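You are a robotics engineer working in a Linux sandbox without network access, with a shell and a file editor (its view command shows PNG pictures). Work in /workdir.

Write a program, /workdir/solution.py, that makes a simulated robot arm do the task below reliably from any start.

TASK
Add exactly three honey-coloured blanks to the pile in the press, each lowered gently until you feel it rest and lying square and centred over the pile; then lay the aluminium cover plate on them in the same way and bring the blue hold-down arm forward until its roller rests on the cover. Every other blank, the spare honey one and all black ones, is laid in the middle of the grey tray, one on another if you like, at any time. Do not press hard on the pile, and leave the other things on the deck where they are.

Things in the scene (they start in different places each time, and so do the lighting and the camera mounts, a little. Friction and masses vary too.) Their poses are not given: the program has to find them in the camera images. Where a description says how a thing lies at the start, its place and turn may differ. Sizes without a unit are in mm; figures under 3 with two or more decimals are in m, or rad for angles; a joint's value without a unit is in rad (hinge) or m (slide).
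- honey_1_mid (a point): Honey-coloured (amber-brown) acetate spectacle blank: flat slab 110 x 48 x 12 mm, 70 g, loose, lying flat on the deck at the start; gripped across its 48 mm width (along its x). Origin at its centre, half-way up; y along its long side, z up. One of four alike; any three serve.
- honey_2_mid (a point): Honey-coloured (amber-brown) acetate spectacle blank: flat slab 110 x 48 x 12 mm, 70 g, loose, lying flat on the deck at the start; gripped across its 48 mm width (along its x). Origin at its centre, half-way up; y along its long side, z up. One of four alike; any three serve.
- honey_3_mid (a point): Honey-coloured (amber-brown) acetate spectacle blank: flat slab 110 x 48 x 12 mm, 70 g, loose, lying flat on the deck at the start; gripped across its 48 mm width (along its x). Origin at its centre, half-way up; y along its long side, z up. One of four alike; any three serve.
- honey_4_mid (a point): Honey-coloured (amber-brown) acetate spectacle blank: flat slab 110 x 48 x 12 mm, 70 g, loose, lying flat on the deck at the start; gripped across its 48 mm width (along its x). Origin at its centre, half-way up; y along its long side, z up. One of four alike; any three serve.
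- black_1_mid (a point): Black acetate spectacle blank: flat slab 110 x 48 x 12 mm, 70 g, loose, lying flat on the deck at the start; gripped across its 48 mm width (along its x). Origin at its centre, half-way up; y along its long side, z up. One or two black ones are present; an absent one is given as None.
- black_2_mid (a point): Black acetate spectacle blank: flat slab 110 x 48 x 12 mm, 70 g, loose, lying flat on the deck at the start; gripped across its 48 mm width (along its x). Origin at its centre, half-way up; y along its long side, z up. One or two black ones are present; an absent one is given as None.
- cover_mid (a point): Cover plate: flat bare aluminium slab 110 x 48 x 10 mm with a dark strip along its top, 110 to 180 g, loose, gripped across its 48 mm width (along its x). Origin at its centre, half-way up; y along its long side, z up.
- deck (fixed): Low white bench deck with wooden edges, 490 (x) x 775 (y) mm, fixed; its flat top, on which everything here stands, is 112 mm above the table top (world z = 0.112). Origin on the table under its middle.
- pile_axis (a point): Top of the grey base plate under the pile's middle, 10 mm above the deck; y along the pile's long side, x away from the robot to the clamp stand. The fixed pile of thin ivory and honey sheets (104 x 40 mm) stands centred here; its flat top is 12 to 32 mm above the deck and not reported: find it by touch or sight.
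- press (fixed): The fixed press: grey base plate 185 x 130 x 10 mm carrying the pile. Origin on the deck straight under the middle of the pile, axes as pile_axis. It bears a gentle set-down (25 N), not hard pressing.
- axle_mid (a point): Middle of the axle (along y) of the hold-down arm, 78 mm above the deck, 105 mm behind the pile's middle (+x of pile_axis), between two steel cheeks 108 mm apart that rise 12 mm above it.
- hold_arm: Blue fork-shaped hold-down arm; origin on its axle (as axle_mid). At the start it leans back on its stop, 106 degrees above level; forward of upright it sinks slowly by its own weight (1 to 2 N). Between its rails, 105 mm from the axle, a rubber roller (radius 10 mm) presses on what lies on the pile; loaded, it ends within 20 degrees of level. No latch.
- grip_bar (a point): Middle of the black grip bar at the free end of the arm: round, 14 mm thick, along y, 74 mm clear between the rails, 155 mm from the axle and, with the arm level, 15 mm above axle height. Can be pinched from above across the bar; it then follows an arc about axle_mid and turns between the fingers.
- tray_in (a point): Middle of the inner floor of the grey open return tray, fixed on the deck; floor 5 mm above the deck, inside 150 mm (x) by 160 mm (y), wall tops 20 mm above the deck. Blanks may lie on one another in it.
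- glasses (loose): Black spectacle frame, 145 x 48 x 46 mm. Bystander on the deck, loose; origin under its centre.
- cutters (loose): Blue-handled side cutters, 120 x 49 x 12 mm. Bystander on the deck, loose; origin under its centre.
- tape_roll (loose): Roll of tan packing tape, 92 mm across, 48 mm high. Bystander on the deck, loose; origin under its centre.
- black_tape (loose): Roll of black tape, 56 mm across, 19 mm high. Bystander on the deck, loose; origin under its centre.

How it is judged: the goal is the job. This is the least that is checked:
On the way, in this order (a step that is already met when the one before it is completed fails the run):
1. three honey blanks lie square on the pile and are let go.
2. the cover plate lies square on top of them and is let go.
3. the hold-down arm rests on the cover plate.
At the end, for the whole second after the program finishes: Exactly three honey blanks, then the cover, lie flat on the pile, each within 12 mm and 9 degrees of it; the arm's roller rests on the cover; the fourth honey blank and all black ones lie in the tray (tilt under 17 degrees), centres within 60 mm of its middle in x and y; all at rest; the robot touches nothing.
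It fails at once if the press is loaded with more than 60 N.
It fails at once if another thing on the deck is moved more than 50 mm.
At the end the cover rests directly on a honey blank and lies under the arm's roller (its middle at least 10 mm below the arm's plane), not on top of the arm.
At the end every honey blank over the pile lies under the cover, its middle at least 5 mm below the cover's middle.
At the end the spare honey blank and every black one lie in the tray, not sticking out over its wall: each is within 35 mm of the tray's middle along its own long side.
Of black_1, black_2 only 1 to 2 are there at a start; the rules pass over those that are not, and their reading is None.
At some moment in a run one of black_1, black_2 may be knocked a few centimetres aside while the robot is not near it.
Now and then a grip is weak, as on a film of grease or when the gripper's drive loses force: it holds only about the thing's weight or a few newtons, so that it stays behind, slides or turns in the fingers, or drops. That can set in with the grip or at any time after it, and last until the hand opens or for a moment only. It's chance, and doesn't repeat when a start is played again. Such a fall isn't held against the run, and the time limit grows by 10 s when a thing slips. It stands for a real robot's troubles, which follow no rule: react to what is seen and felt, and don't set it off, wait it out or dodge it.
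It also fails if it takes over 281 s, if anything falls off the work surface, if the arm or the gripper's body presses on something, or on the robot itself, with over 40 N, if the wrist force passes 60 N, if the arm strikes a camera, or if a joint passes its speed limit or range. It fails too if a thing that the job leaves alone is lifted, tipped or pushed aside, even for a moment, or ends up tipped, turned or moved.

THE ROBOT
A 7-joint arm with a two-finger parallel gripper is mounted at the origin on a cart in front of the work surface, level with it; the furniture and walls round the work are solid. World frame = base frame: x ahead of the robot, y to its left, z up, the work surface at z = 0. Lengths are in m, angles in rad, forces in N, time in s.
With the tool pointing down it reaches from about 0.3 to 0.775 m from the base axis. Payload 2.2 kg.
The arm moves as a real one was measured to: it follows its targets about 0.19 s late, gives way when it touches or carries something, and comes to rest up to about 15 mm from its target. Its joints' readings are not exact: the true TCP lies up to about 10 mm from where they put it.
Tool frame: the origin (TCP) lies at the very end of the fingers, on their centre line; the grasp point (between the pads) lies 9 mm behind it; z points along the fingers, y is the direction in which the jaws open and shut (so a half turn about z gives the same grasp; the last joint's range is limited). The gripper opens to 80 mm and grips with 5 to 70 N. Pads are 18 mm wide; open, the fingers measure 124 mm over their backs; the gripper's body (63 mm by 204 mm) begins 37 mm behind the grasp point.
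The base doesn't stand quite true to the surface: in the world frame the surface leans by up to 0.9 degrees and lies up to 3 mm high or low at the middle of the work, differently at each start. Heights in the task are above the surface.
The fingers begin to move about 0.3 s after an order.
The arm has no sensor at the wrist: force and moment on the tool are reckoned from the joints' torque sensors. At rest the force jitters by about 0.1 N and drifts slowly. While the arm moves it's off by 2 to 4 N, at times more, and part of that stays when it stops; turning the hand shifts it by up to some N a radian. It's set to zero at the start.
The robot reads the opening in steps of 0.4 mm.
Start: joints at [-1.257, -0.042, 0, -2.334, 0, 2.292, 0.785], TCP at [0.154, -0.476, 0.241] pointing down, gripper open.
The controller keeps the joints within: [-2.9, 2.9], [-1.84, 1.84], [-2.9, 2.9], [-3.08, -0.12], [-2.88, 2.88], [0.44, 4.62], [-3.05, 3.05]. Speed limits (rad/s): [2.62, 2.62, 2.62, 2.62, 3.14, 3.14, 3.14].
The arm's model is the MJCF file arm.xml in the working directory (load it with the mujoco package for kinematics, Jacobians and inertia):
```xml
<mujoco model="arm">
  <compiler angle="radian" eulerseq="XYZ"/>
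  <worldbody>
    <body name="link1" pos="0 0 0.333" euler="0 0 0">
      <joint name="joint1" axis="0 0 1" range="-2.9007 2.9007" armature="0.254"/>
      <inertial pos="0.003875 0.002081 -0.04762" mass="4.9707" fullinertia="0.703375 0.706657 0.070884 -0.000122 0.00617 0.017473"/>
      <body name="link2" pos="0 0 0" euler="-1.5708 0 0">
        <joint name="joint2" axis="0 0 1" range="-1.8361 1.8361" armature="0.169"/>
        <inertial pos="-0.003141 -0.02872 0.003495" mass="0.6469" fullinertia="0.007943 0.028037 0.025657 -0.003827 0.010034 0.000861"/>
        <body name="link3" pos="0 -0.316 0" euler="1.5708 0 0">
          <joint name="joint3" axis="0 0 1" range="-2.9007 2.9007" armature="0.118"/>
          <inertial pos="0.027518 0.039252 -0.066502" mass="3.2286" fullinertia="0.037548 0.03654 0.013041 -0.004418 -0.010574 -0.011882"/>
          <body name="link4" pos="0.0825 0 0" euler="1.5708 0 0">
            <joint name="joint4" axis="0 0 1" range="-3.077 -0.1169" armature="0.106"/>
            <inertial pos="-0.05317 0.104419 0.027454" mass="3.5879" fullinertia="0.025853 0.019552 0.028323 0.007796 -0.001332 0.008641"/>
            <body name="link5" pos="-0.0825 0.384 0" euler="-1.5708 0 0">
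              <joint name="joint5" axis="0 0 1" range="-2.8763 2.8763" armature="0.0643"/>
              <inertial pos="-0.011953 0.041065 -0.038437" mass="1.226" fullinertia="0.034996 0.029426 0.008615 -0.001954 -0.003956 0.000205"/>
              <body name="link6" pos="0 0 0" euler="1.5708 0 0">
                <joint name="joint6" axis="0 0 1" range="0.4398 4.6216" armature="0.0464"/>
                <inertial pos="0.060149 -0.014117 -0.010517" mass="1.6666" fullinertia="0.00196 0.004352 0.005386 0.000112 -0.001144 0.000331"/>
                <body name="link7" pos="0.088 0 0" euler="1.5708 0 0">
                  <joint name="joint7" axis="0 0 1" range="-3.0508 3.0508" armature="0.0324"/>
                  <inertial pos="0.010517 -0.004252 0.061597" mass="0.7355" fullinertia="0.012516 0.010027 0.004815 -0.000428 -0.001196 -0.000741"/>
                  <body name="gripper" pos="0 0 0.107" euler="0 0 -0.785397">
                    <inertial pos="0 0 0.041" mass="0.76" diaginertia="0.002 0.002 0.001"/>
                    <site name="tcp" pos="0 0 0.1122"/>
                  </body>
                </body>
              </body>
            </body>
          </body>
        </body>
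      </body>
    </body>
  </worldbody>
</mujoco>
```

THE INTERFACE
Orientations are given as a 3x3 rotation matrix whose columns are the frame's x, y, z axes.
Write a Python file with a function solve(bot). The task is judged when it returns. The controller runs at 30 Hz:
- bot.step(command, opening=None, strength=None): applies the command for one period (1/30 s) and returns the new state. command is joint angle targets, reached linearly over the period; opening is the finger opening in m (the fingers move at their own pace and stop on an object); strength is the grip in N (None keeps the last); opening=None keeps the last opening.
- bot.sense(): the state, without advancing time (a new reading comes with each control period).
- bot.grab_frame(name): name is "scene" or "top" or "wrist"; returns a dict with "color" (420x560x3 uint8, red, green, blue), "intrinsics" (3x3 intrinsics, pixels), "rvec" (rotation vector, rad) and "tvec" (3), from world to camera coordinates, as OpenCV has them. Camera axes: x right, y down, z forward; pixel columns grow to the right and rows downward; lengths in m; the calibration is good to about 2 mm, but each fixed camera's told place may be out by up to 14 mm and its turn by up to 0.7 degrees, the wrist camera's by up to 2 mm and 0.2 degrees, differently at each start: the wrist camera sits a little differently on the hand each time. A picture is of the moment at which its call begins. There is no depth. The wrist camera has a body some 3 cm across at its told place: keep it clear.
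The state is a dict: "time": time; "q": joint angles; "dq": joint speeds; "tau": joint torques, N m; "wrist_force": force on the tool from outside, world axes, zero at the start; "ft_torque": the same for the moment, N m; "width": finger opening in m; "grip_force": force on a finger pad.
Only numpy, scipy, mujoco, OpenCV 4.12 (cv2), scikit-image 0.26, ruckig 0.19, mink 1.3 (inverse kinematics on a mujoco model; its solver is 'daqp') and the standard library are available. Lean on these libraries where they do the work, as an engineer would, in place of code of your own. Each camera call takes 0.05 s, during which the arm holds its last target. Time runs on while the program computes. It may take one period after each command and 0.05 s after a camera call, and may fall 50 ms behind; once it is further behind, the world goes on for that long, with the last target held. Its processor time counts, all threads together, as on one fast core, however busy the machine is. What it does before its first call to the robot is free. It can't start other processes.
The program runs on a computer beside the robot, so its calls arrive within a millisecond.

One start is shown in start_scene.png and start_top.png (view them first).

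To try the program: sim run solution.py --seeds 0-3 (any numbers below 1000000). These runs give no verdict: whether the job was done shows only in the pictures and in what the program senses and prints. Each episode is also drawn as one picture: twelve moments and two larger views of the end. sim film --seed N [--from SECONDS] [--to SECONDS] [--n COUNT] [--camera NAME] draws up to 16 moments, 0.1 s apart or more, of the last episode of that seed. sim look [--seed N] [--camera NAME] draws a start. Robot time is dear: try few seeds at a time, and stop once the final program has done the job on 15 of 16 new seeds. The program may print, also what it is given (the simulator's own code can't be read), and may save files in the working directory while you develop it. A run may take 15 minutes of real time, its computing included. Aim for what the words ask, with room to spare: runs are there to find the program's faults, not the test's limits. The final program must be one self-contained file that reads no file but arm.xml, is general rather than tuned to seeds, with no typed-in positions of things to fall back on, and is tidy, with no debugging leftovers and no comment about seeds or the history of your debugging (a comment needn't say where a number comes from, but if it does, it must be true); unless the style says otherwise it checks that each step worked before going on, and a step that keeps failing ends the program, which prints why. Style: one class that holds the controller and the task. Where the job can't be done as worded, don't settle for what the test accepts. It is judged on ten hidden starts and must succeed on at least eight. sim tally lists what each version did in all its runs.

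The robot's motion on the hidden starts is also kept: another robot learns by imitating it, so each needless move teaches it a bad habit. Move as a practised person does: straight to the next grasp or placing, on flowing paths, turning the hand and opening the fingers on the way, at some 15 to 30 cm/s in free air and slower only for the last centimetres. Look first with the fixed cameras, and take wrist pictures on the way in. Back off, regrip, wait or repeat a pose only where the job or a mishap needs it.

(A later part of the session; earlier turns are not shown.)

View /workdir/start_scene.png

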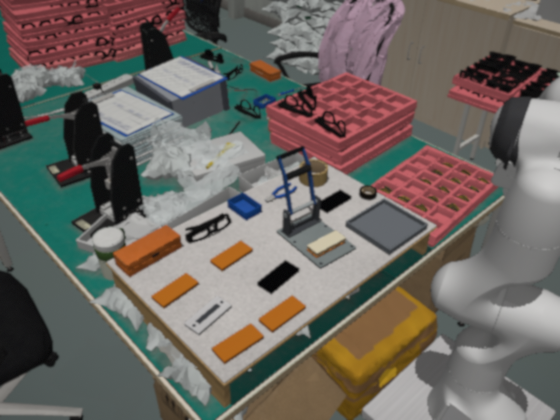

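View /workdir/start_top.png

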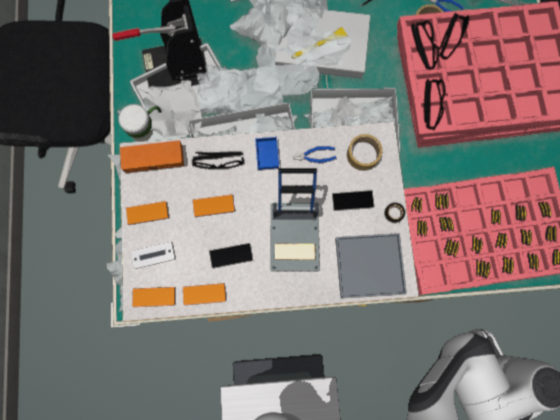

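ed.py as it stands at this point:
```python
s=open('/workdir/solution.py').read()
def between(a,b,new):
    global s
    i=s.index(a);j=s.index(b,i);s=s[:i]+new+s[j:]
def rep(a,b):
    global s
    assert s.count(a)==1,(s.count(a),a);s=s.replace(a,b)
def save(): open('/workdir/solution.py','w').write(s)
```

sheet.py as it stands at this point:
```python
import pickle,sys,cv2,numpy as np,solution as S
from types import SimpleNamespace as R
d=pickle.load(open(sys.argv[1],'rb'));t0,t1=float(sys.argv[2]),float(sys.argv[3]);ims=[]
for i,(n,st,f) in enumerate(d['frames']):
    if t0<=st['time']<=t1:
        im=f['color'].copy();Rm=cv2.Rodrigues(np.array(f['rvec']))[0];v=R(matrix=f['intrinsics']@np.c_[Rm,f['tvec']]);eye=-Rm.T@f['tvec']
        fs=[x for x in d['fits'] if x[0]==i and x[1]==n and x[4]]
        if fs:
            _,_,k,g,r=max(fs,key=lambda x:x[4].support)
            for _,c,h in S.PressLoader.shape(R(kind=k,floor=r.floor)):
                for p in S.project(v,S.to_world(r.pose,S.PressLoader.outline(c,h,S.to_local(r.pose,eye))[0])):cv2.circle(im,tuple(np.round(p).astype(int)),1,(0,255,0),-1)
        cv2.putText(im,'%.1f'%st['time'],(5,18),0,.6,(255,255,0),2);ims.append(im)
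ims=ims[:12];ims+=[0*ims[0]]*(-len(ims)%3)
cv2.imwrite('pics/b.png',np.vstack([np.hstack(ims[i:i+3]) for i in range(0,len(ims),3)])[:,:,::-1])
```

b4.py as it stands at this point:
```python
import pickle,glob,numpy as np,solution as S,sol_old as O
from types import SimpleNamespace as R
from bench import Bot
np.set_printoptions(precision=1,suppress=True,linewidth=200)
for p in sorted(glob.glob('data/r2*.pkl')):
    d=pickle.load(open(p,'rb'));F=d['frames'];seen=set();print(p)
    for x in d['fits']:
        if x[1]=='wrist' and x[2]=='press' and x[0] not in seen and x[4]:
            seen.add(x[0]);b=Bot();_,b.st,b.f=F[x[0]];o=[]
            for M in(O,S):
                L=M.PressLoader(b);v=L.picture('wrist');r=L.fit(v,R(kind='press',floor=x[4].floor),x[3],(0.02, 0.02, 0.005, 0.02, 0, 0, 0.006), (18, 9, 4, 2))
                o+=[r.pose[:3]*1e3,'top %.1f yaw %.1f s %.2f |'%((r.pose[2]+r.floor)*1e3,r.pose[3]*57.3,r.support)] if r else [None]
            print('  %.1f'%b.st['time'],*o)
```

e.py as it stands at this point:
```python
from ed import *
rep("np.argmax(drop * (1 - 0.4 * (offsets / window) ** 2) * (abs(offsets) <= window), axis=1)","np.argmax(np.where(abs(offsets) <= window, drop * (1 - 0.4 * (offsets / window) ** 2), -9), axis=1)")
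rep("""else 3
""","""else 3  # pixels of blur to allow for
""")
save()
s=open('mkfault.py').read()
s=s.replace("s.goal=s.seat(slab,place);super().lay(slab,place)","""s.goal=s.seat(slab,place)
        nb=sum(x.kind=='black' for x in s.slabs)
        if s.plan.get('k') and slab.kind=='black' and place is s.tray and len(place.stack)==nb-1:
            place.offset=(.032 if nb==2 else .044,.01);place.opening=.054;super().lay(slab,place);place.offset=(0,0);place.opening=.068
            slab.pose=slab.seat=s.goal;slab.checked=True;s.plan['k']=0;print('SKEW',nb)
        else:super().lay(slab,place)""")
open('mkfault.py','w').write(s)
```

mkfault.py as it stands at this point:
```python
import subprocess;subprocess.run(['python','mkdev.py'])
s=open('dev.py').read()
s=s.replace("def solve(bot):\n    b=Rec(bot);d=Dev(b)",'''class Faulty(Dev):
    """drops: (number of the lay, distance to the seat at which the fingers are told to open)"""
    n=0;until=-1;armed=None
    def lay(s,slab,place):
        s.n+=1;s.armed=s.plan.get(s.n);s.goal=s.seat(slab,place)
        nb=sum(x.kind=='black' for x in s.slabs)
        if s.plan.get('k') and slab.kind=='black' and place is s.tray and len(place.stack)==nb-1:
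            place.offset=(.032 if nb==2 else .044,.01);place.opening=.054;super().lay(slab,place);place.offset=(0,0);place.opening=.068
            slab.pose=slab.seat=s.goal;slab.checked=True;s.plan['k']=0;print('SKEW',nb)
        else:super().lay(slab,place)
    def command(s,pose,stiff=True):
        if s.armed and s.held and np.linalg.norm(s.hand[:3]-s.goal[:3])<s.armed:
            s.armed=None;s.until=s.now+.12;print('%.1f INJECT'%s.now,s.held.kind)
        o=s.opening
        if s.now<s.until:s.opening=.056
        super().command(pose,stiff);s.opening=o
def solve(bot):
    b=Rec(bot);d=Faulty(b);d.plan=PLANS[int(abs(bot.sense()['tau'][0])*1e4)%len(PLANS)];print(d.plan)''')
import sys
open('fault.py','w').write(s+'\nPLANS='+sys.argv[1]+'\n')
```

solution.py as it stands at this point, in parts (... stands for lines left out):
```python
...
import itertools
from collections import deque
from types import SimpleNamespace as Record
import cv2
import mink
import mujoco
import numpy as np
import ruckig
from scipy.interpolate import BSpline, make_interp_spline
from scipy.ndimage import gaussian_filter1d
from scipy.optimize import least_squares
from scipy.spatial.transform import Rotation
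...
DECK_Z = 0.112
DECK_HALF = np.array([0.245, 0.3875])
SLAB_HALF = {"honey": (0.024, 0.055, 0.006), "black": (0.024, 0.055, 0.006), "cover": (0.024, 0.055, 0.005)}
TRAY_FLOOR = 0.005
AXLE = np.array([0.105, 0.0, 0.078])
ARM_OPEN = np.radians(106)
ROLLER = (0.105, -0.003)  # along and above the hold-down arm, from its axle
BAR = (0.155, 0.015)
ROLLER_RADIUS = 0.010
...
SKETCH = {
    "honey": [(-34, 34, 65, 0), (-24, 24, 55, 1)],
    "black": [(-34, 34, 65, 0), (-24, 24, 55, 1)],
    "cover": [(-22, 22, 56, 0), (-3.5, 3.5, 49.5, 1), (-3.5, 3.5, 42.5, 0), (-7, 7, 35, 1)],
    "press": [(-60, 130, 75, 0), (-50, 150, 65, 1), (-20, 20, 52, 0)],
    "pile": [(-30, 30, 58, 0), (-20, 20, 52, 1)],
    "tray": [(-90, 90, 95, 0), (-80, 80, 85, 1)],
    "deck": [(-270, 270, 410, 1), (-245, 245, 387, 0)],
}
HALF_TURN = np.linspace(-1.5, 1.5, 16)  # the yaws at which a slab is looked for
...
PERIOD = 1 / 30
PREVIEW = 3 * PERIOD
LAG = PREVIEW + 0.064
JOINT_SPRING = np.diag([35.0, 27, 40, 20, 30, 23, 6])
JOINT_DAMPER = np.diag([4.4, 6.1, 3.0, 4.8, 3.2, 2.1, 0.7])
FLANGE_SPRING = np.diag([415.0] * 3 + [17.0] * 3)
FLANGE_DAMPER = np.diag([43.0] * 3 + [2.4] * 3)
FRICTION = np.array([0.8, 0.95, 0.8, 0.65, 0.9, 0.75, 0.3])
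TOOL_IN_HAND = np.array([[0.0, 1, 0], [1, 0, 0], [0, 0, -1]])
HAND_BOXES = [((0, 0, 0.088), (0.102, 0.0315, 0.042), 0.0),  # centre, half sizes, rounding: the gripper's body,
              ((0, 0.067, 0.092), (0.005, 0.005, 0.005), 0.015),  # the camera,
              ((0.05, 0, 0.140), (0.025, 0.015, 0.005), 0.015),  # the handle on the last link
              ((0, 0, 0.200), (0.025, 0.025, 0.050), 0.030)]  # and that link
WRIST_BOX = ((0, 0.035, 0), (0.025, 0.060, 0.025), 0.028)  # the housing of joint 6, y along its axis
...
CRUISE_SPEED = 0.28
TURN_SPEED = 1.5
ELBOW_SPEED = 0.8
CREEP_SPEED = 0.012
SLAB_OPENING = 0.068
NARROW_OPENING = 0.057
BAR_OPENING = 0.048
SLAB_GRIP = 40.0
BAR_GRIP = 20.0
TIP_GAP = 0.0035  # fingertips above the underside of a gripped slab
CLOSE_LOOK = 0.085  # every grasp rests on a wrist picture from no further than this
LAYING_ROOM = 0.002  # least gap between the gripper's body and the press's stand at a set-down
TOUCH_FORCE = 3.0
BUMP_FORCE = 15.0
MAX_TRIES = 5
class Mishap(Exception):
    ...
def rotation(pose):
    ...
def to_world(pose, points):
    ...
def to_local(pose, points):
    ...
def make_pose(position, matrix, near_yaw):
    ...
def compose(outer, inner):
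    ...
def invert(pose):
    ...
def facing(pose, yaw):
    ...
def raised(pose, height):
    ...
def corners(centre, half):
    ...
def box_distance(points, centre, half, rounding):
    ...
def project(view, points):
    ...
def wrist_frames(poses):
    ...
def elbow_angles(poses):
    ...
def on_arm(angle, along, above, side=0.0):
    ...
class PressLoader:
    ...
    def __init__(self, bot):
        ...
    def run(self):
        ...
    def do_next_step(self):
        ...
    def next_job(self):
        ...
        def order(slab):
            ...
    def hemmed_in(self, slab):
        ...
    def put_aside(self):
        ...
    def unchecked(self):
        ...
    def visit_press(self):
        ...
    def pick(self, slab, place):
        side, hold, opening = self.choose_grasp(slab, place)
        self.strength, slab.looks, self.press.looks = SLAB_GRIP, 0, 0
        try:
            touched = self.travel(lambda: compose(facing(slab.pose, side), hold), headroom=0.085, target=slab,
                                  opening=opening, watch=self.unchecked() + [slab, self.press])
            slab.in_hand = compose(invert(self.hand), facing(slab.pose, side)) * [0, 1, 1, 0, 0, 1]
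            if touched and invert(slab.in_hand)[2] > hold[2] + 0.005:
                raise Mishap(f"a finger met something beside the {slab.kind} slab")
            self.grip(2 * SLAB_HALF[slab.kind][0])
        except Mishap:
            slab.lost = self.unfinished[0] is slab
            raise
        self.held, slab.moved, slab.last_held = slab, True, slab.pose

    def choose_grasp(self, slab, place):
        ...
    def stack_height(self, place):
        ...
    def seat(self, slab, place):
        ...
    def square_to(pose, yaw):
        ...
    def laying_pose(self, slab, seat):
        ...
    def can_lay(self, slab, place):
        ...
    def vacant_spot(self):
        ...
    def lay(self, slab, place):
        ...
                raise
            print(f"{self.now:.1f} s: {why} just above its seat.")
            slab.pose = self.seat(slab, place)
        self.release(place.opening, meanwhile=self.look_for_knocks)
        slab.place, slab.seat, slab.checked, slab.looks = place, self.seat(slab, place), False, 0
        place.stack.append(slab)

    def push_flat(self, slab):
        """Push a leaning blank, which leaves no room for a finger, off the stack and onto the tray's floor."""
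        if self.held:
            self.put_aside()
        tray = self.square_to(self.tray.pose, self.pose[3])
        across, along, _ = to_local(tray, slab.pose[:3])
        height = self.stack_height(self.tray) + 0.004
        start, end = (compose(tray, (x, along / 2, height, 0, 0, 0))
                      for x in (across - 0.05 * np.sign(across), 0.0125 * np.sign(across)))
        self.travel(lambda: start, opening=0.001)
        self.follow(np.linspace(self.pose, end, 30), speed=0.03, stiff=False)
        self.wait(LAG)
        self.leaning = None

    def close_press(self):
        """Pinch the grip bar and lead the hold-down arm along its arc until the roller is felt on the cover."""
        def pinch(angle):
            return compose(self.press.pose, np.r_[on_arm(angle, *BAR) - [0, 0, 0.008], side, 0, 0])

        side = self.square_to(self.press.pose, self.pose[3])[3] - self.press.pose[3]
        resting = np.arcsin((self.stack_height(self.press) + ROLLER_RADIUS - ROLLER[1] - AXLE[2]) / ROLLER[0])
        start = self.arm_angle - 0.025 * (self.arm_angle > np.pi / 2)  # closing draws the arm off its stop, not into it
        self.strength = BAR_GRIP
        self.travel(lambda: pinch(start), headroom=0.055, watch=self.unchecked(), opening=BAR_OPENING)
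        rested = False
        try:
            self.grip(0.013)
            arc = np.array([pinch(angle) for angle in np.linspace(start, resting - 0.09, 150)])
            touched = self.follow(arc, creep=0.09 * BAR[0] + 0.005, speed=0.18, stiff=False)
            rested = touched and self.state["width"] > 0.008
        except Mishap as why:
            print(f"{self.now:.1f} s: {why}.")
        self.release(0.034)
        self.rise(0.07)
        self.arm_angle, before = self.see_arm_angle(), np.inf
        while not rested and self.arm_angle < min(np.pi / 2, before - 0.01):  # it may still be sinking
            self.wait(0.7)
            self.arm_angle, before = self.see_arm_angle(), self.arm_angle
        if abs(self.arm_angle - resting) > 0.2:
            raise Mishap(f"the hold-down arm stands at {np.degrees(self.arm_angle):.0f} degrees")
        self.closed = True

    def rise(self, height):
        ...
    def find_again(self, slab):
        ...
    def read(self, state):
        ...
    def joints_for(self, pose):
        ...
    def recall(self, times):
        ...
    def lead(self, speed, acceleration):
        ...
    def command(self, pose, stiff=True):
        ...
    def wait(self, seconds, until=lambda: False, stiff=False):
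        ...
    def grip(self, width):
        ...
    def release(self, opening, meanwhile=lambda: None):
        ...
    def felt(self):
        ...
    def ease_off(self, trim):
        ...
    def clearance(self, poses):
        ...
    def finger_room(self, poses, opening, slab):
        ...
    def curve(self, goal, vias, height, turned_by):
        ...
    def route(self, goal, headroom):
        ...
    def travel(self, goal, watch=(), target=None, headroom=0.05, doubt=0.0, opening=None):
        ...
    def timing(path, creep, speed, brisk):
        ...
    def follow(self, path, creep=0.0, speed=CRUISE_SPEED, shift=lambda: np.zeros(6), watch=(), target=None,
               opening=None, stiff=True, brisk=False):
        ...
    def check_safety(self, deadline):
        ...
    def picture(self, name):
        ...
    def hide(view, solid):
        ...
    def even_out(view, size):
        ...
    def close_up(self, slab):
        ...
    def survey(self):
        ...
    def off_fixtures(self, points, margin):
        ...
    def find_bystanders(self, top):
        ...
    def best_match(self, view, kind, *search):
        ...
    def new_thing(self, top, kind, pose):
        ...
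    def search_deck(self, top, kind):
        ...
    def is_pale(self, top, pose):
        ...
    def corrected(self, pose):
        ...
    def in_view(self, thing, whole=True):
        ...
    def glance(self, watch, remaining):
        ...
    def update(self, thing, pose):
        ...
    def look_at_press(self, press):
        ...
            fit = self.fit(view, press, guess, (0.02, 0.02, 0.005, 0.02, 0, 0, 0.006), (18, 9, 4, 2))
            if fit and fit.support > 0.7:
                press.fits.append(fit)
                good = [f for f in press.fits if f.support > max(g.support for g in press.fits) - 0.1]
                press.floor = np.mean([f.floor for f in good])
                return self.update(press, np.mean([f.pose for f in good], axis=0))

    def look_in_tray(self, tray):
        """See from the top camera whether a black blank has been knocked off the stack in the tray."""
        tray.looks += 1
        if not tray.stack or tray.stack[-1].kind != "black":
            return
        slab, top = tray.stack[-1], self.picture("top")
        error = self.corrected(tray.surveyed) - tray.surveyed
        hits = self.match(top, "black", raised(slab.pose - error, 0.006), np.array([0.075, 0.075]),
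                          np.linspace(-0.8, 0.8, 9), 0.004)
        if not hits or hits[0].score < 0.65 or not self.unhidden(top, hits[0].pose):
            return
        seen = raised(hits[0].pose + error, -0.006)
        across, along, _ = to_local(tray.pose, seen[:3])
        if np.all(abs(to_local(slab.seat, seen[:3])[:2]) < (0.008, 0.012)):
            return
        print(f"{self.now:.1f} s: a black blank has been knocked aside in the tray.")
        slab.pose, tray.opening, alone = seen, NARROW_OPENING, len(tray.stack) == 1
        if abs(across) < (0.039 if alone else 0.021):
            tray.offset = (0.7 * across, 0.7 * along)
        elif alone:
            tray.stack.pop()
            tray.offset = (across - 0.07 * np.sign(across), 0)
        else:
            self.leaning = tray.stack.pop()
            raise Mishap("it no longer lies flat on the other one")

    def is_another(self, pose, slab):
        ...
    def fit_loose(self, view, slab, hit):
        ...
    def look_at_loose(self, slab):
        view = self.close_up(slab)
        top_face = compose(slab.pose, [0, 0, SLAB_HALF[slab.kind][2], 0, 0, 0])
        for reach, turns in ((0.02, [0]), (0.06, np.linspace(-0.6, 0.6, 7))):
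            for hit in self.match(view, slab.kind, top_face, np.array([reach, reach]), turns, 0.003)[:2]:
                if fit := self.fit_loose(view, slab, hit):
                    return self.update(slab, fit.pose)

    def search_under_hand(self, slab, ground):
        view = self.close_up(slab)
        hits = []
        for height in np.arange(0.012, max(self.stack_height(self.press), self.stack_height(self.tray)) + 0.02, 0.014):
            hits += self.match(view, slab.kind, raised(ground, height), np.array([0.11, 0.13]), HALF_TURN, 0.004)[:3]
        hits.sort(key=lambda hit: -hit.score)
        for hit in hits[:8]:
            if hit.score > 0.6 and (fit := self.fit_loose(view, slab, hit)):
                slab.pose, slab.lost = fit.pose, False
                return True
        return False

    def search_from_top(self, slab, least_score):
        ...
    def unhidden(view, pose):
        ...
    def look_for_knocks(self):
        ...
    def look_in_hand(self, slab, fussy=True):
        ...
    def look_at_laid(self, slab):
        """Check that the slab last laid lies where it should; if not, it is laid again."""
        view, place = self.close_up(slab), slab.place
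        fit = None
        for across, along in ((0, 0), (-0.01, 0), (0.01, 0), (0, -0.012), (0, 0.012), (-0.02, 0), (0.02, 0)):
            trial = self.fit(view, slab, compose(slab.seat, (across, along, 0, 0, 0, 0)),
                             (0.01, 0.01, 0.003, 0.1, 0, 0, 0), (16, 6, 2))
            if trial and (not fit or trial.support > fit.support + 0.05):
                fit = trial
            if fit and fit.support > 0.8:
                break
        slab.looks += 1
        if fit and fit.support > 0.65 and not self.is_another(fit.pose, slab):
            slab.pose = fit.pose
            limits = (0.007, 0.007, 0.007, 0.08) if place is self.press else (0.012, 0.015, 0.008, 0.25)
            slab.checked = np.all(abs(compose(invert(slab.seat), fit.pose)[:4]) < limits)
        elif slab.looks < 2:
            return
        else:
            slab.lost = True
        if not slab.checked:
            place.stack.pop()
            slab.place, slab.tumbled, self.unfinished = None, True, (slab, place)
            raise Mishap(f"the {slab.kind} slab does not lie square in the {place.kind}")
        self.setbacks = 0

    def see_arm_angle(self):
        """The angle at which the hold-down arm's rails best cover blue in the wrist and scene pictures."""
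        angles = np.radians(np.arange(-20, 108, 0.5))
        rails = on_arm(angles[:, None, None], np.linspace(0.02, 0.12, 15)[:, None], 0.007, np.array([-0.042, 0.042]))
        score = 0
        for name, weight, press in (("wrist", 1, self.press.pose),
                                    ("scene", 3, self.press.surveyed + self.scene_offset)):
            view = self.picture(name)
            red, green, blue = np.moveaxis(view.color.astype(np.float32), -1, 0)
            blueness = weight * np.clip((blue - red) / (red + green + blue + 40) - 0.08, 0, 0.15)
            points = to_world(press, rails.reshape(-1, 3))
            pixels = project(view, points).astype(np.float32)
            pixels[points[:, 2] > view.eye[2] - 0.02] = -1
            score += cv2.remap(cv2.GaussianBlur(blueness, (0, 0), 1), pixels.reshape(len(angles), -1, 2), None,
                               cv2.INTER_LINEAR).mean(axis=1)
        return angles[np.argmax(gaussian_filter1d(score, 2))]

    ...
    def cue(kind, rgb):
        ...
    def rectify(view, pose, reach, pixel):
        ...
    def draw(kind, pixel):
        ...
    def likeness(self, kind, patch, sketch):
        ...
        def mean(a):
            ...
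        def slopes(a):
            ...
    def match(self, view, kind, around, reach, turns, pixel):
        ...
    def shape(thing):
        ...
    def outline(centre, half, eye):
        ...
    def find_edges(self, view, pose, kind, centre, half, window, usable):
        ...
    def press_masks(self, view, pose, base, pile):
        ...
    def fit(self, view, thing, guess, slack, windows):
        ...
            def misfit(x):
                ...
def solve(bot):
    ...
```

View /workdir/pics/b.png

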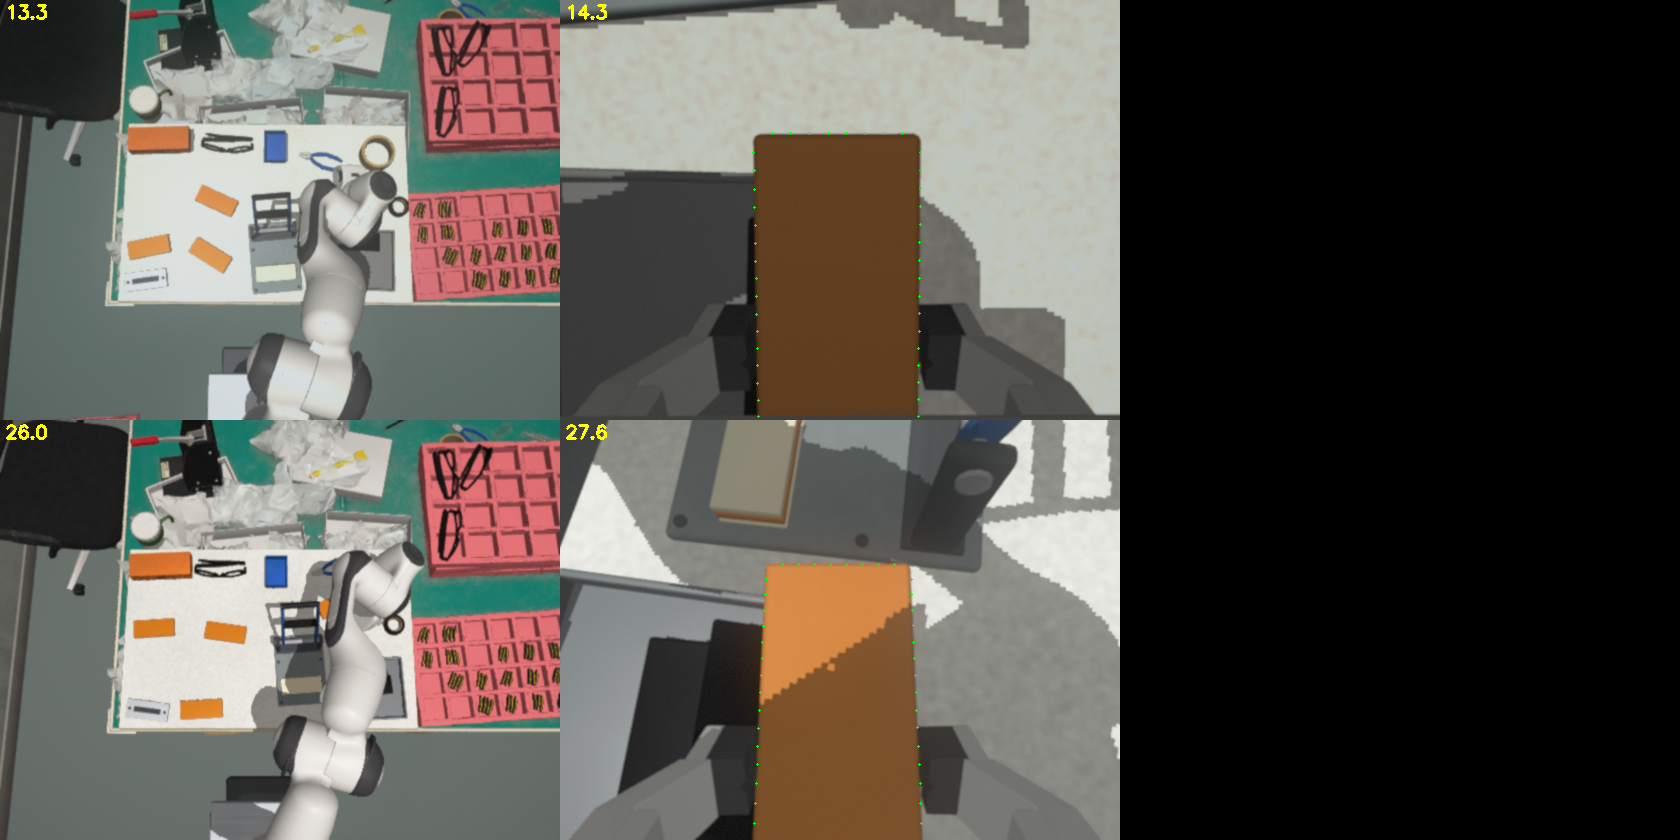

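```bash
cd /workdir && cat > e.py <<'EOF'
from ed import *
between('''    def look_in_tray(self, tray):''','''        print(f"{self.now:.1f} s: a black blank has been knocked aside in the tray.")''','''    def look_in_tray(self, tray):
        """See with a fixed camera whether a black blank has been knocked off the stack in the tray."""
        tray.looks += 1
        if not tray.stack or tray.stack[-1].kind != "black":
            return
        slab, error = tray.stack[-1], self.corrected(tray.surveyed) - tray.surveyed
        view = self.picture("top")
        if not self.unhidden(view, slab.pose - error):
            view, error = self.picture("scene"), error - self.scene_offset
        hits = self.match(view, "black", raised(slab.pose - error, 0.006), np.array([0.06, 0.04]),
                          np.linspace(-0.6, 0.6, 7), 0.004)
        if not hits or hits[0].score < 0.65 or not self.unhidden(view, hits[0].pose):
            return
        seen = raised(hits[0].pose + error, -0.006)
        across, along, _ = to_local(tray.pose, seen[:3])
        if np.all(abs(to_local(slab.seat, seen[:3])[:2]) < (0.012, 0.016)):
            return
''')
rep("""            self.leaning = tray.stack.pop()
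            raise""","""            self.leaning, slab.downhill = tray.stack.pop(), np.sign(across)
            raise""")
between('''    def push_flat(self, slab):''','''    def close_press(self):''','''    def push_flat(self, slab):
        """Push a leaning blank, which leaves no room for a finger, off the stack and onto the tray's floor."""
        if self.held:
            self.put_aside()
        across, along, _ = to_local(self.tray.pose, slab.pose[:3])
        height = self.stack_height(self.tray) + 0.005
        start, end = (self.square_to(compose(self.tray.pose, (x, along, height, 0, 0, 0)), self.pose[3])
                      for x in (across - 0.048 * slab.downhill, 0.012 * slab.downhill))
        self.travel(lambda: start, opening=0.001)
        self.follow(np.linspace(self.pose, end, 30), speed=0.04, stiff=False)
        self.wait(LAG)
        slab.pose = compose(self.tray.pose, (0.049 * slab.downhill, along, TRAY_FLOOR + 0.006, 0, 0, 0))
        self.rise(0.07)
        if self.leans(self.close_up(slab), slab):
            raise Mishap(f"the {slab.kind} blank still leans")
        self.leaning = None

''')
rep("""        if not slab.checked:
            place.stack.pop()
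""","""        if not slab.checked:
            place.stack.pop()
            if place is self.tray and self.leans(view, slab):
                self.leaning, self.unfinished = slab, None
                raise Mishap(f"the {slab.kind} blank leans in the tray")
""")
rep('''    def see_arm_angle(self):''','''    def leans(self, view, slab):
        """Whether a blank in the tray is seen to slope across its width; if so, its downhill side is noted."""
        fit = self.fit(view, slab, slab.pose, (0.01, 0.01, 0.01, 0.1, 0.1, 0.1, 0), (14, 8, 4, 2))
        slope = fit and fit.support > 0.7 and rotation(fit.pose)[:, 2] @ rotation(self.tray.pose)[:, 0]
        if not slope or abs(slope) < 0.15:
            return False
        slab.pose, slab.downhill = fit.pose, np.sign(slope)
        return True

    def see_arm_angle(self):''')
save()
EOF
python e.py; cat > b7.py <<'EOF'
import pickle,glob,numpy as np,cv2,solution as S
from types import SimpleNamespace as R
np.set_printoptions(precision=3,suppress=True,linewidth=200)
class Bot:
    def sense(s):return s.st
    def grab_frame(s,n):return s.f[n]
for p in sorted(glob.glob('data/r2*.pkl'))[-16:]:
    d=pickle.load(open(p,'rb'));F=d['frames'];b=Bot();b.st=F[0][1];b.f={n:f for n,_,f in F[:3]};L=S.PressLoader(b);L.survey()
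    o=[]
    for n,st,f in F[3:-3]:
        if n=='top' and st['width']<.0485 and np.linalg.norm(st['wrist_force'])>=0:
            b.st=st;L.read(st)
            if np.linalg.norm(L.hand[:2]-L.tray.pose[:2])>.05:o.append((round(st['time'],1),[int(L.unhidden(L.picture(c),S.raised(L.tray.pose+(L.scene_offset if c=='scene' else 0),.017))) for c in('top','scene')]))
    print(p,o)
    if '28021613' in p or '28100485' in p:
        for x in d['fits']:
            n,st,f=F[x[0]]
            if x[1]=='wrist' and x[2]=='honey' and (17<st['time']<17.3 and '280' in p or (30.3<st['time']<30.6 or 35.8<st['time']<36.1) and '281' in p):
                b.st=st;b.f['wrist']=f;L.read(st);s=R(kind='honey',pose=x[4].pose,floor=0.02);print(L.leans(L.picture('wrist'),s),s)
EOF
python b7.py
```

```text
data/r25901470.pkl [(9.9, [0, 0]), (16.6, [0, 0]), (23.5, [0, 0]), (31.1, [0, 0]), (38.1, [0, 0]), (60.4, [1, 0])]
data/r26170435.pkl [(15.3, [1, 0]), (22.1, [0, 1])]
data/r26171654.pkl [(14.1, [0, 1])]
data/r26171871.pkl [(16.3, [1, 0]), (21.9, [0, 1])]
data/r26180385.pkl [(15.1, [1, 0]), (21.1, [0, 1])]
data/r26378945.pkl [(19.4, [1, 0])]
data/r26922118.pkl [(15.8, [1, 0])]
data/r26925210.pkl [(14.2, [0, 1])]
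data/r26959458.pkl [(16.6, [0, 1]), (20.9, [0, 1])]
data/r26966405.pkl [(18.3, [0, 1])]
data/r27890449.pkl [(14.2, [1, 0])]
data/r27892814.pkl [(13.9, [0, 1])]
data/r27907653.pkl [(13.3, [0, 1])]
data/r27908687.pkl [(12.9, [0, 1])]
data/r28021613.pkl [(13.3, [0, 1])]
False namespace(kind='honey', pose=array([ 0.457, -0.264,  0.123, -0.031,  0.   ,  0.   ]), floor=0.02)
data/r28100485.pkl [(15.3, [1, 0]), (21.8, [0, 1]), (26.0, [0, 1])]
True namespace(kind='honey', pose=array([ 0.45 , -0.272,  0.142,  0.078, -0.365, -0.026]), floor=0.02, downhill=np.float64(-1.0))
True namespace(kind='honey', pose=array([ 0.45 , -0.269,  0.145,  0.079, -0.362, -0.037]), floor=0.02, downhill=np.float64(-1.0))
```

```bash
cd /workdir && cat > e.py <<'EOF'
from ed import *
between('''    def leans(self, view, slab):''','''    def see_arm_angle(self):''','')
rep("""            if place is self.tray and self.leans(view, slab):
                self.leaning, self.unfinished = slab, None
                raise Mishap(f"the {slab.kind} blank leans in the tray")
""","")
rep("""        if self.leans(self.close_up(slab), slab):
            raise Mishap(f"the {slab.kind} blank still leans")
        self.leaning = None
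""","""        self.leaning, slab.place, slab.tumbled = None, self.tray, True
        self.look_at_loose(slab)
        if self.unfinished[0] is slab:
            self.unfinished = None
""")
rep("""                    return self.update(slab, fit.pose)
""","""                    self.update(slab, fit.pose)
                    return self.check_leaning(slab)

    def check_leaning(self, slab):
        \"\"\"A blank that is meant for the tray and lies aslant on another there is pushed flat, not gripped.\"\"\"
        slope = rotation(slab.pose)[:, 2] @ rotation(self.tray.pose)[:, 0]
        inside = np.all(abs(compose(invert(self.tray.pose), self.square_to(slab.pose, 0))[:4]) < (0.045, 0.035, 1, 0.4))
        if self.unfinished[1] is self.tray and inside and abs(slope) > 0.15:
            self.leaning, slab.downhill = slab, np.sign(slope)
            raise Mishap(f"the {slab.kind} blank leans in the tray")
""")
save()
EOF
python e.py; python - <<'EOF'
s=open('mkfault.py').read()
s=s.replace('''    def command(s,pose,stiff=True):
        if s.armed''','''    def look_in_tray(s,t):
        if s.plan.get('blind'):t.looks+=1
        else:super().look_in_tray(t)
    def command(s,pose,stiff=True):
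        if s.armed''')
open('mkfault.py','w').write(s)
EOF
python mkfault.py "[{'k':1}]"; sim run fault.py --seeds 14,35;python mkfault.py "[{'k':1,'blind':1,4:.06}]"; sim run fault.py --seeds 35
```

```text
seed 14: ran (38.1 s, 0.62 s of it while the program computed)
  peaks (forces smoothed over 0.04 s; joint_speed as a share of its limit): {'wrist_N': 12.92, 'joint_speed': 0.32}
  printed:
    {'k': 1}
    SKEW 2
    21.9 s: a black blank has been knocked aside in the tray.
    27.2 s: the honey slab does not lie square in the tray.
    29.0 s: a finger met something beside the honey slab.
    31.6 s: a finger met something beside the honey slab.
    34.1 s: a finger met something beside the honey slab.
    36.6 s: a finger met something beside the honey slab.
    Giving up after 37 s: 5 tries in a row failed, the last because a finger met something beside the honey slab.
    r28281203 t+1.5 t+0.1 t-2.0 | err [2.2 3.8 4.8]
    weak []
    laid: [ 1.2 -0.1  0. ] [-11.8  24.1  -0. ]
seed 35: ran (62.14 s, 0.36 s of it while the program computed)
  peaks (forces smoothed over 0.04 s; joint_speed as a share of its limit): {'wrist_N': 8.09, 'joint_speed': 0.43}
  printed:
    {'k': 1}
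    SKEW 1
    17.3 s: the honey slab does not lie square in the tray.
    18.5 s: the honey blank leans in the tray.
    Done after 61 s.
    r28310450 t+0.0 t+0.3 p-1.4 p+0.0 p+0.6 p+0.6 touch 5.0/5.0 w13.3 arm 3.0 want 5.0 | err [5.3 4.8 5.9]
    weak []
    laid: [ 1.3 -0.8  0.1] [ 1.4 -1.6  0.2] [ 1.3 -0.8  0.2] [ 1.  -0.5  0.4] [0. 0. 0.]
seed 14 drawn, picture: /workdir/pics/film_82_14.png
seed 35 drawn, picture: /workdir/pics/film_82_35.png
2 run
seed 35: ran (68.65 s, 0.93 s of it while the program computed)
  peaks (forces smoothed over 0.04 s; joint_speed as a share of its limit): {'wrist_N': 9.5, 'joint_speed': 0.44}
  printed:
    {'k': 1, 'blind': 1, 4: 0.06}
    SKEW 1
    15.0 s: the honey slab has shifted in the fingers.
    19.2 s: the honey slab does not lie square in the tray.
    20.4 s: the honey blank leans in the tray.
    30.9 INJECT honey
    31.9 s: the honey slab slipped out of the fingers just above its seat.
    45.1 s: the honey slab slipped out of the fingers.
    Done after 67 s.
    r28429208 t+0.0 t-0.9 p+0.0? p-2.0 p+0.1 p-0.3 touch 5.0/4.9 w13.3 arm 3.0 want 4.9 | err [5.3 4.9 5.8]
    weak [(13.7, 10.3), (44.3, 3.6)]
    laid: [ 0.3 -2.3  0.3] [ 1.2 -0.7  0.2] [ 1.3 -1.2  0.3] [ 1.  -0.2  0.3] [0. 0. 0.]
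seed 35 drawn, picture: /workdir/pics/film_83_35.png
1 run
```

```bash
cd /workdir && cut -c1-170 data/r28281203.txt | sed -n 20,50p; python sheet.py data/r28281203.pkl 21.5 29; cp pics/b.png pics/c.png; cat ends.py; python sheet.py data/r28310450.pkl 13 24
```

View /workdir/pics/c.png

View /workdir/pics/b.png

```text
18.3 LAID black tray True early 0.1
18.3 PICK honey [ 676.9 -193.   118.7   21.8    0.     0. ] side 0.38 [ 0.   0.   1.   0.   0.  28.6] 0.068
19.6   see honey (array([ 674.8, -196.7,  117.9,   22. ,    0. ,    0. ]), array([-2.1, -3.7, -0.7,  0.1]), '1.00 22.0')
20.5   see honey (array([ 673.5, -197.9,  122.5,   21.1,    0. ,    0. ]), array([-1.4, -1.2,  4.6, -0.9]), '1.00 22.0')
21.1   err at grip [-0.2  0.1  1.3  0.   0.1 -0.1]
21.8   gripped 47.2 [-0.2  0.1  1.1  0.   0.1 -0.1]
23.5   inhand honey (array([  0.5,  -0.7,  -3.6,   0. ,   0. , -30.5]), '1.00') [  0.   -1.2  -1.9   0.   -0.  -28.5]
25.8   touch [-0.8  0.1  3.3]
26.1 LAID honey tray True early -2.0
26.1 PICK honey [599.6 110.1 120.4  -7.8   0.    0. ] side -0.14 [ 0.   0.  -2.5  0.   0.   0. ] 0.068
26.9   laid honey (array([  0.9,  -0.3, -11.9,  -2.8,   0. ,   0. ]), '0.97')
27.2 PICK honey [ 441.2 -256.5  135.8    2.6    0.     0. ] side 0.05 [ 0.   0.  -0.5  0.   0.   0. ] 0.068
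27.3   see press (array([452.4, -93.6, 109.1,   4.1,   0. ,   0. ]), array([-3.7, -1.5, -4.6,  0.1]), '0.97 25.1')
27.5   see press (array([452.8, -93.4, 109. ,   4.2,   0. ,   0. ]), array([-2.4, -0.9, -4.5,  0.2]), '0.93 22.6')
28.1   see honey (array([ 442.3, -257.9,  136. ,    2.6,    0. ,    0. ]), array([ 1.1, -1.4,  0.3,  0. ]), '1.00 22.0')
28.4   see honey (array([ 442.5, -256.3,  136.9,    2.5,    0. ,    0. ]), array([ 0.2,  1.5,  0.8, -0.1]), '1.00 22.0')
29.0   touch [-4.2  2.5  8.4]
30.4   see honey (array([ 442.4, -256.8,  136.8,    2.4,    0. ,    0. ]), array([-0.2, -0.4, -0.1, -0. ]), '1.00 22.0')
30.4 PICK honey [ 442.4 -256.8  136.8    2.4    0.     0. ] side 0.04 [ 0.   0.  -2.5  0.   0.   0. ] 0.068
30.6   see honey (array([ 442.4, -256.8,  136.7,    2.4,    0. ,    0. ]), array([ 0. , -0. , -0.1, -0. ]), '1.00 22.0')
31.1   see honey (array([ 442.5, -256.2,  137. ,    2.5,    0. ,    0. ]), array([0.2, 0.5, 0.3, 0.1]), '0.98 22.0')
31.6   touch [-4.7  3.3 11.6]
32.9   see honey (array([ 442.2, -256.8,  136.8,    2.4,    0. ,    0. ]), array([-0.3, -0.5, -0.2, -0.1]), '1.00 22.0')
32.9 PICK honey [ 442.2 -256.8  136.8    2.4    0.     0. ] side 0.04 [ 0.   0.  -2.5  0.   0.   0. ] 0.068
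33.2   see honey (array([ 442.3, -256.8,  136.7,    2.4,    0. ,    0. ]), array([ 0. , -0. , -0.1, -0. ]), '1.00 22.0')
33.6   see honey (array([ 442.4, -256.3,  137.3,    2.5,    0. ,    0. ]), array([0.1, 0.5, 0.6, 0.1]), '1.00 22.0')
34.1   touch [-3.6  1.6  9.3]
35.5   see honey (array([ 442.2, -256.8,  136.8,    2.4,    0. ,    0. ]), array([-0.2, -0.5, -0.5, -0.1]), '1.00 22.0')
35.5 PICK honey [ 442.2 -256.8  136.8    2.4    0.     0. ] side 0.04 [ 0.   0.  -2.5  0.   0.   0. ] 0.068
35.7   see honey (array([ 442.2, -256.8,  136.7,    2.4,    0. ,    0. ]), array([ 0. , -0. , -0.1,  0. ]), '1.00 22.0')
36.1   see honey (array([ 442.3, -256.3,  137.3,    2.5,    0. ,    0. ]), array([0.1, 0.5, 0.6, 0. ]), '1.00 22.0')
import cv2,numpy as np,sys,glob,os
ims=[]
for k in sys.argv[1:]:
    p=max(glob.glob('/workdir/pics/film_*_%s.png'%k),key=os.path.getmtime);im=cv2.imread(p)[675:]
    im=np.hstack([cv2.resize(im[:,:600],(400,300),interpolation=cv2.INTER_AREA),cv2.resize(im[110:360,700:1075],(450,300),interpolation=cv2.INTER_CUBIC)]);cv2.putText(im,k,(330,30),0,1,(0,255,255),2);ims.append(im)
ims+=[0*ims[0]]*(len(ims)%2)
cv2.imwrite('/workdir/pics/b.png',np.vstack([np.hstack(ims[i:i+2]) for i in range(0,len(ims),2)]))
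```

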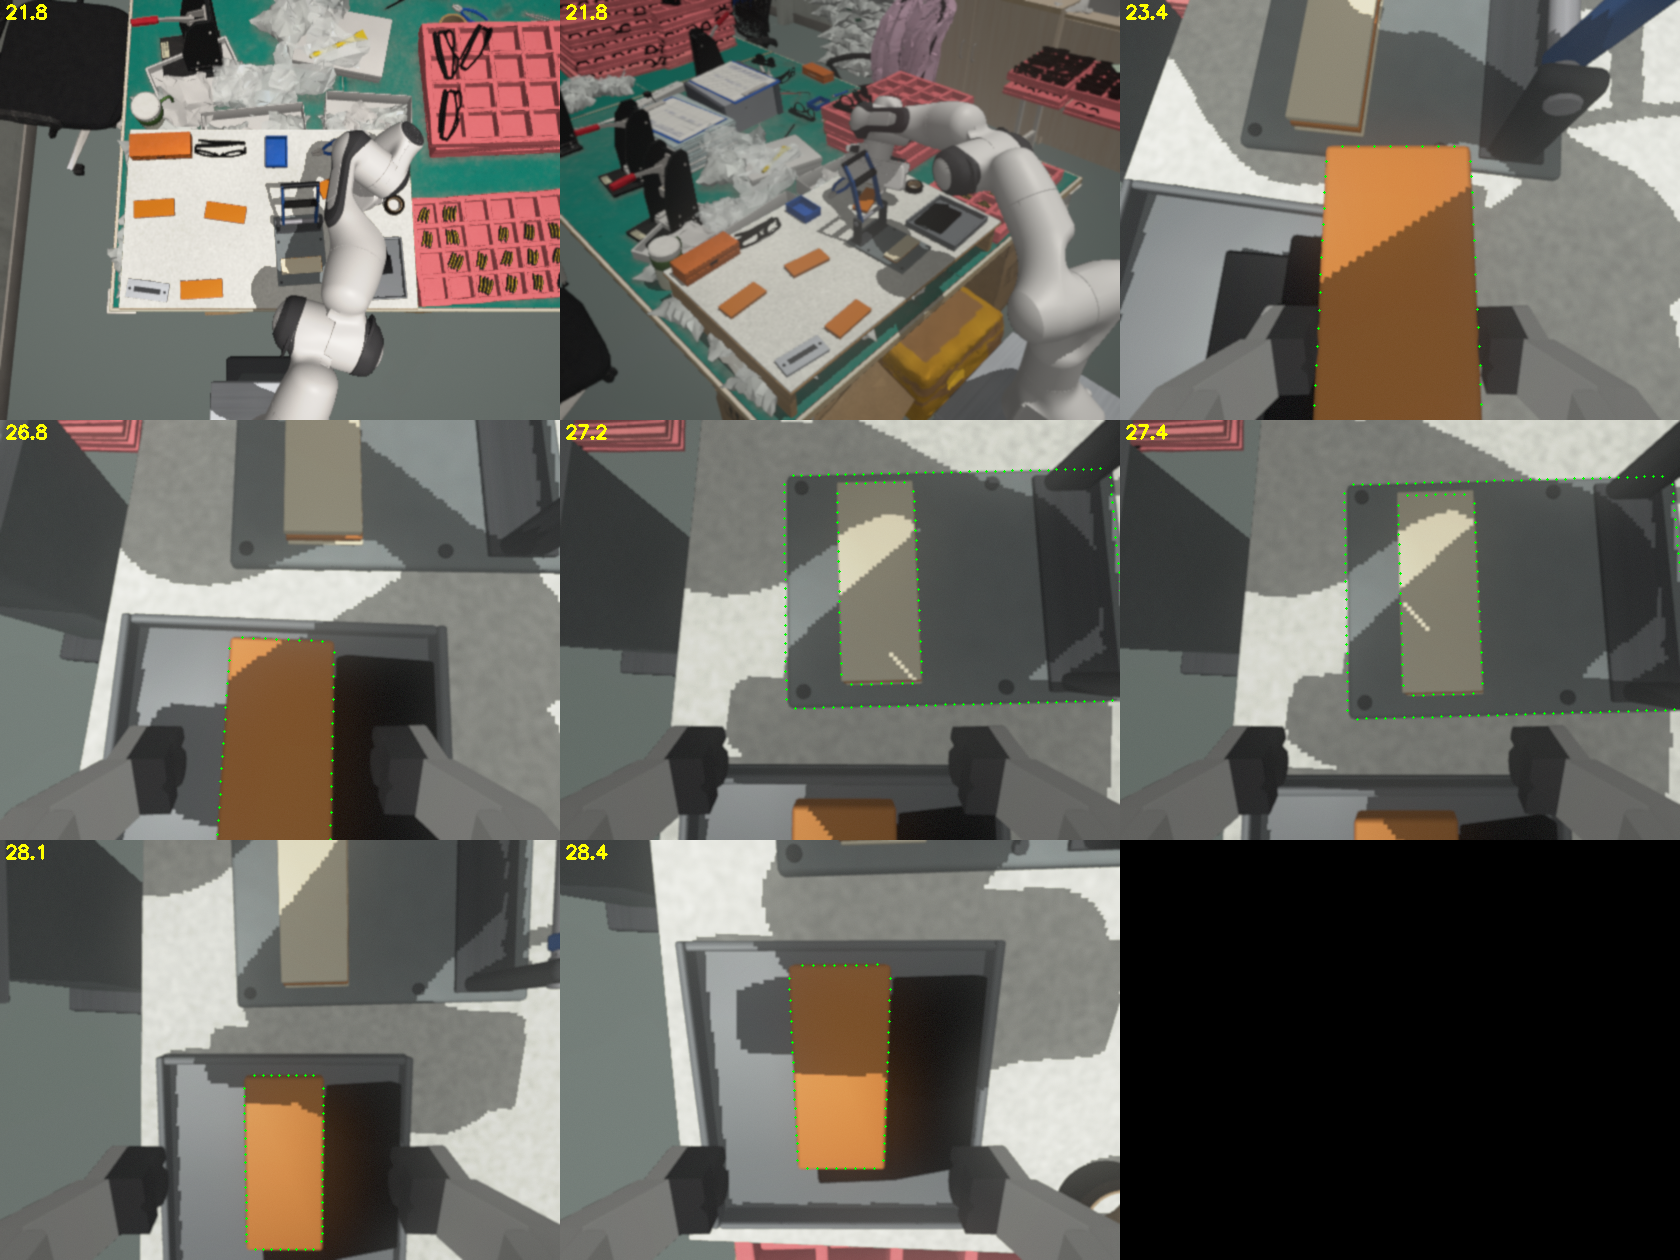

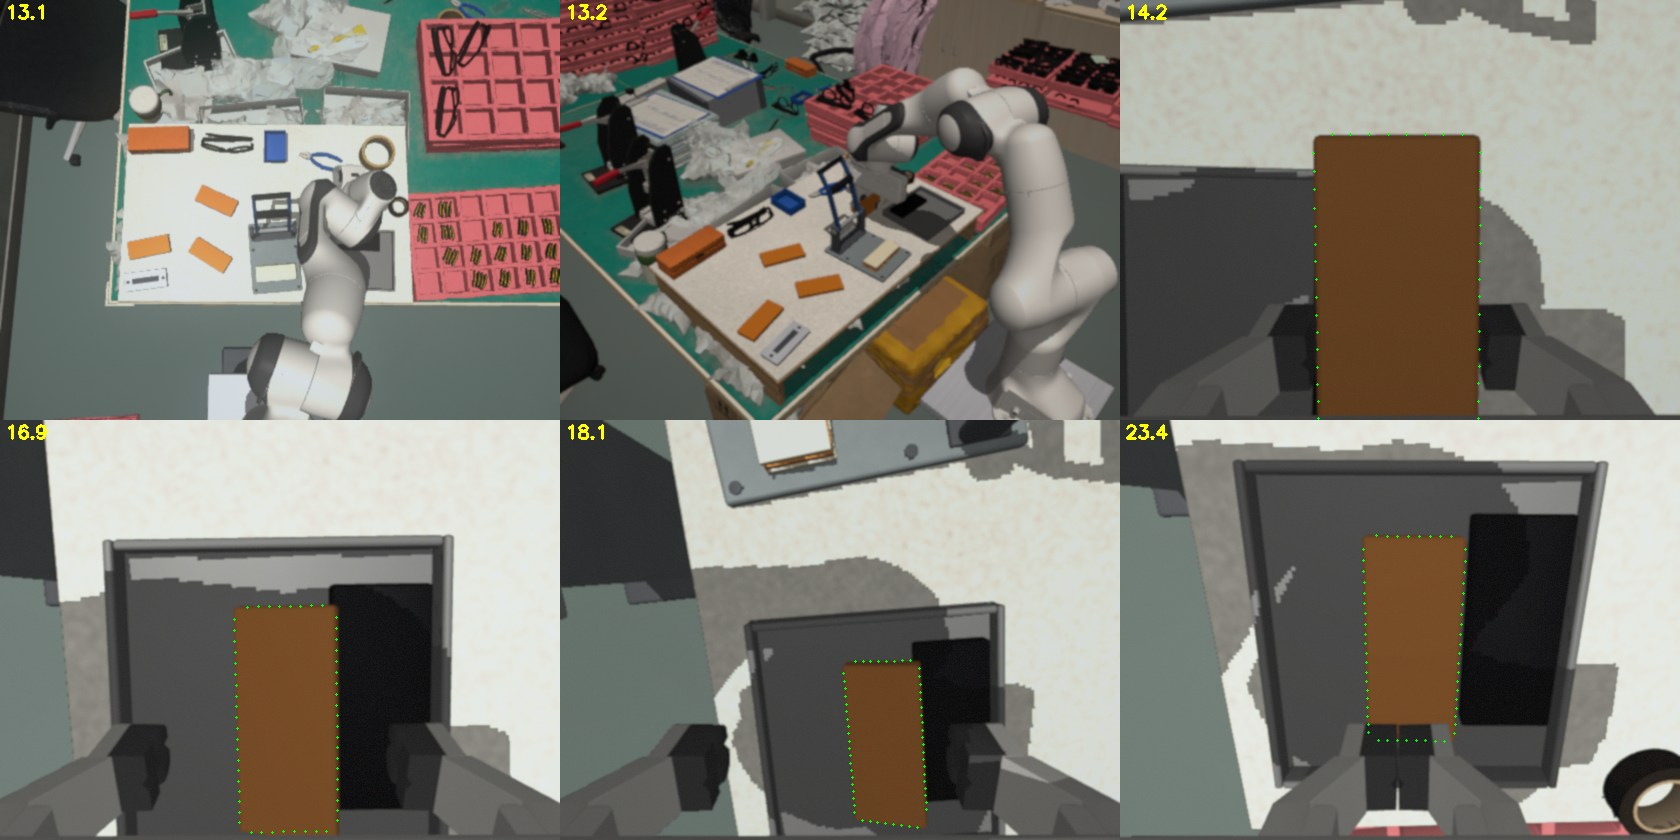

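```bash
cd /workdir && cat > e.py <<'EOF'
from ed import *
between('''    def look_in_tray(self, tray):''','''        seen = raised(hits[0].pose + error, -0.006)''','''    def look_in_tray(self, tray):
        """See from the top camera whether a black blank has been knocked off the stack in the tray."""
        tray.looks += 1
        if not tray.stack or tray.stack[-1].kind != "black":
            return
        slab, top = tray.stack[-1], self.picture("top")
        error = self.corrected(tray.surveyed) - tray.surveyed
        hits = self.match(top, "black", raised(slab.pose - error, 0.006), np.array([0.06, 0.04]),
                          np.linspace(-0.6, 0.6, 7), 0.004)
        if not hits or hits[0].score < 0.65 or not self.unhidden(top, hits[0].pose):
            return
''')
between('''    def check_leaning(self, slab):''','''    def search_under_hand(''','''    def judge_in_tray(self, slab):
        """A blank that has fallen in the tray is pushed flat if it leans, and left if a regrip cannot better it."""
        across, along, _, yaw, roll, lean = compose(invert(self.tray.pose), self.square_to(slab.pose, 0.0))
        if self.unfinished[1] is not self.tray or abs(across) > 0.055 or abs(along) > 0.03 or abs(yaw) > 0.4:
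            return
        if abs(roll) > 0.15 and abs(across) < 0.045:
            self.leaning, slab.downhill = slab, np.sign(roll)
            raise Mishap(f"the {slab.kind} blank leans in the tray")
        if np.hypot(roll, lean) < 0.15 and slab.place is None and (
                slab.kind == "honey" and abs(across) < 0.025 or self.setbacks > 1 or self.hemmed_in(slab)):
            slab.place, self.unfinished = self.tray, None
            if not self.tray.stack:
                self.tray.offset = (across - 0.06 * np.sign(across), 0)
            raise Mishap(f"the {slab.kind} blank lies flat in the tray and can stay")

''')
rep("self.check_leaning(slab)","self.judge_in_tray(slab)")
rep("slab.lost = self.unfinished[0] is slab","slab.lost = self.unfinished == (slab, place)")
rep("""        self.leaning, slab.place, slab.tumbled = None, self.tray, True
""","""        self.leaning, slab.place, slab.tumbled, slab.lost = None, self.tray, True, False
""")
save()
EOF
python e.py; sed -i 's/slab.lost = self.unfinished == (slab, place)/slab.lost = self.unfinished is job/' solution.py; sed -n '/def pick/,/def choose/p' solution.py
```

```text
    def pick(self, slab, place):
        side, hold, opening = self.choose_grasp(slab, place)
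        self.strength, slab.looks, self.press.looks = SLAB_GRIP, 0, 0
        try:
            touched = self.travel(lambda: compose(facing(slab.pose, side), hold), headroom=0.085, target=slab,
                                  opening=opening, watch=self.unchecked() + [slab, self.press])
            slab.in_hand = compose(invert(self.hand), facing(slab.pose, side)) * [0, 1, 1, 0, 0, 1]
            if touched and invert(slab.in_hand)[2] > hold[2] + 0.005:
                raise Mishap(f"a finger met something beside the {slab.kind} slab")
            self.grip(2 * SLAB_HALF[slab.kind][0])
        except Mishap:
            slab.lost = self.unfinished is job
            raise
        self.held, slab.moved, slab.last_held = slab, True, slab.pose

    def choose_grasp(self, slab, place):
```

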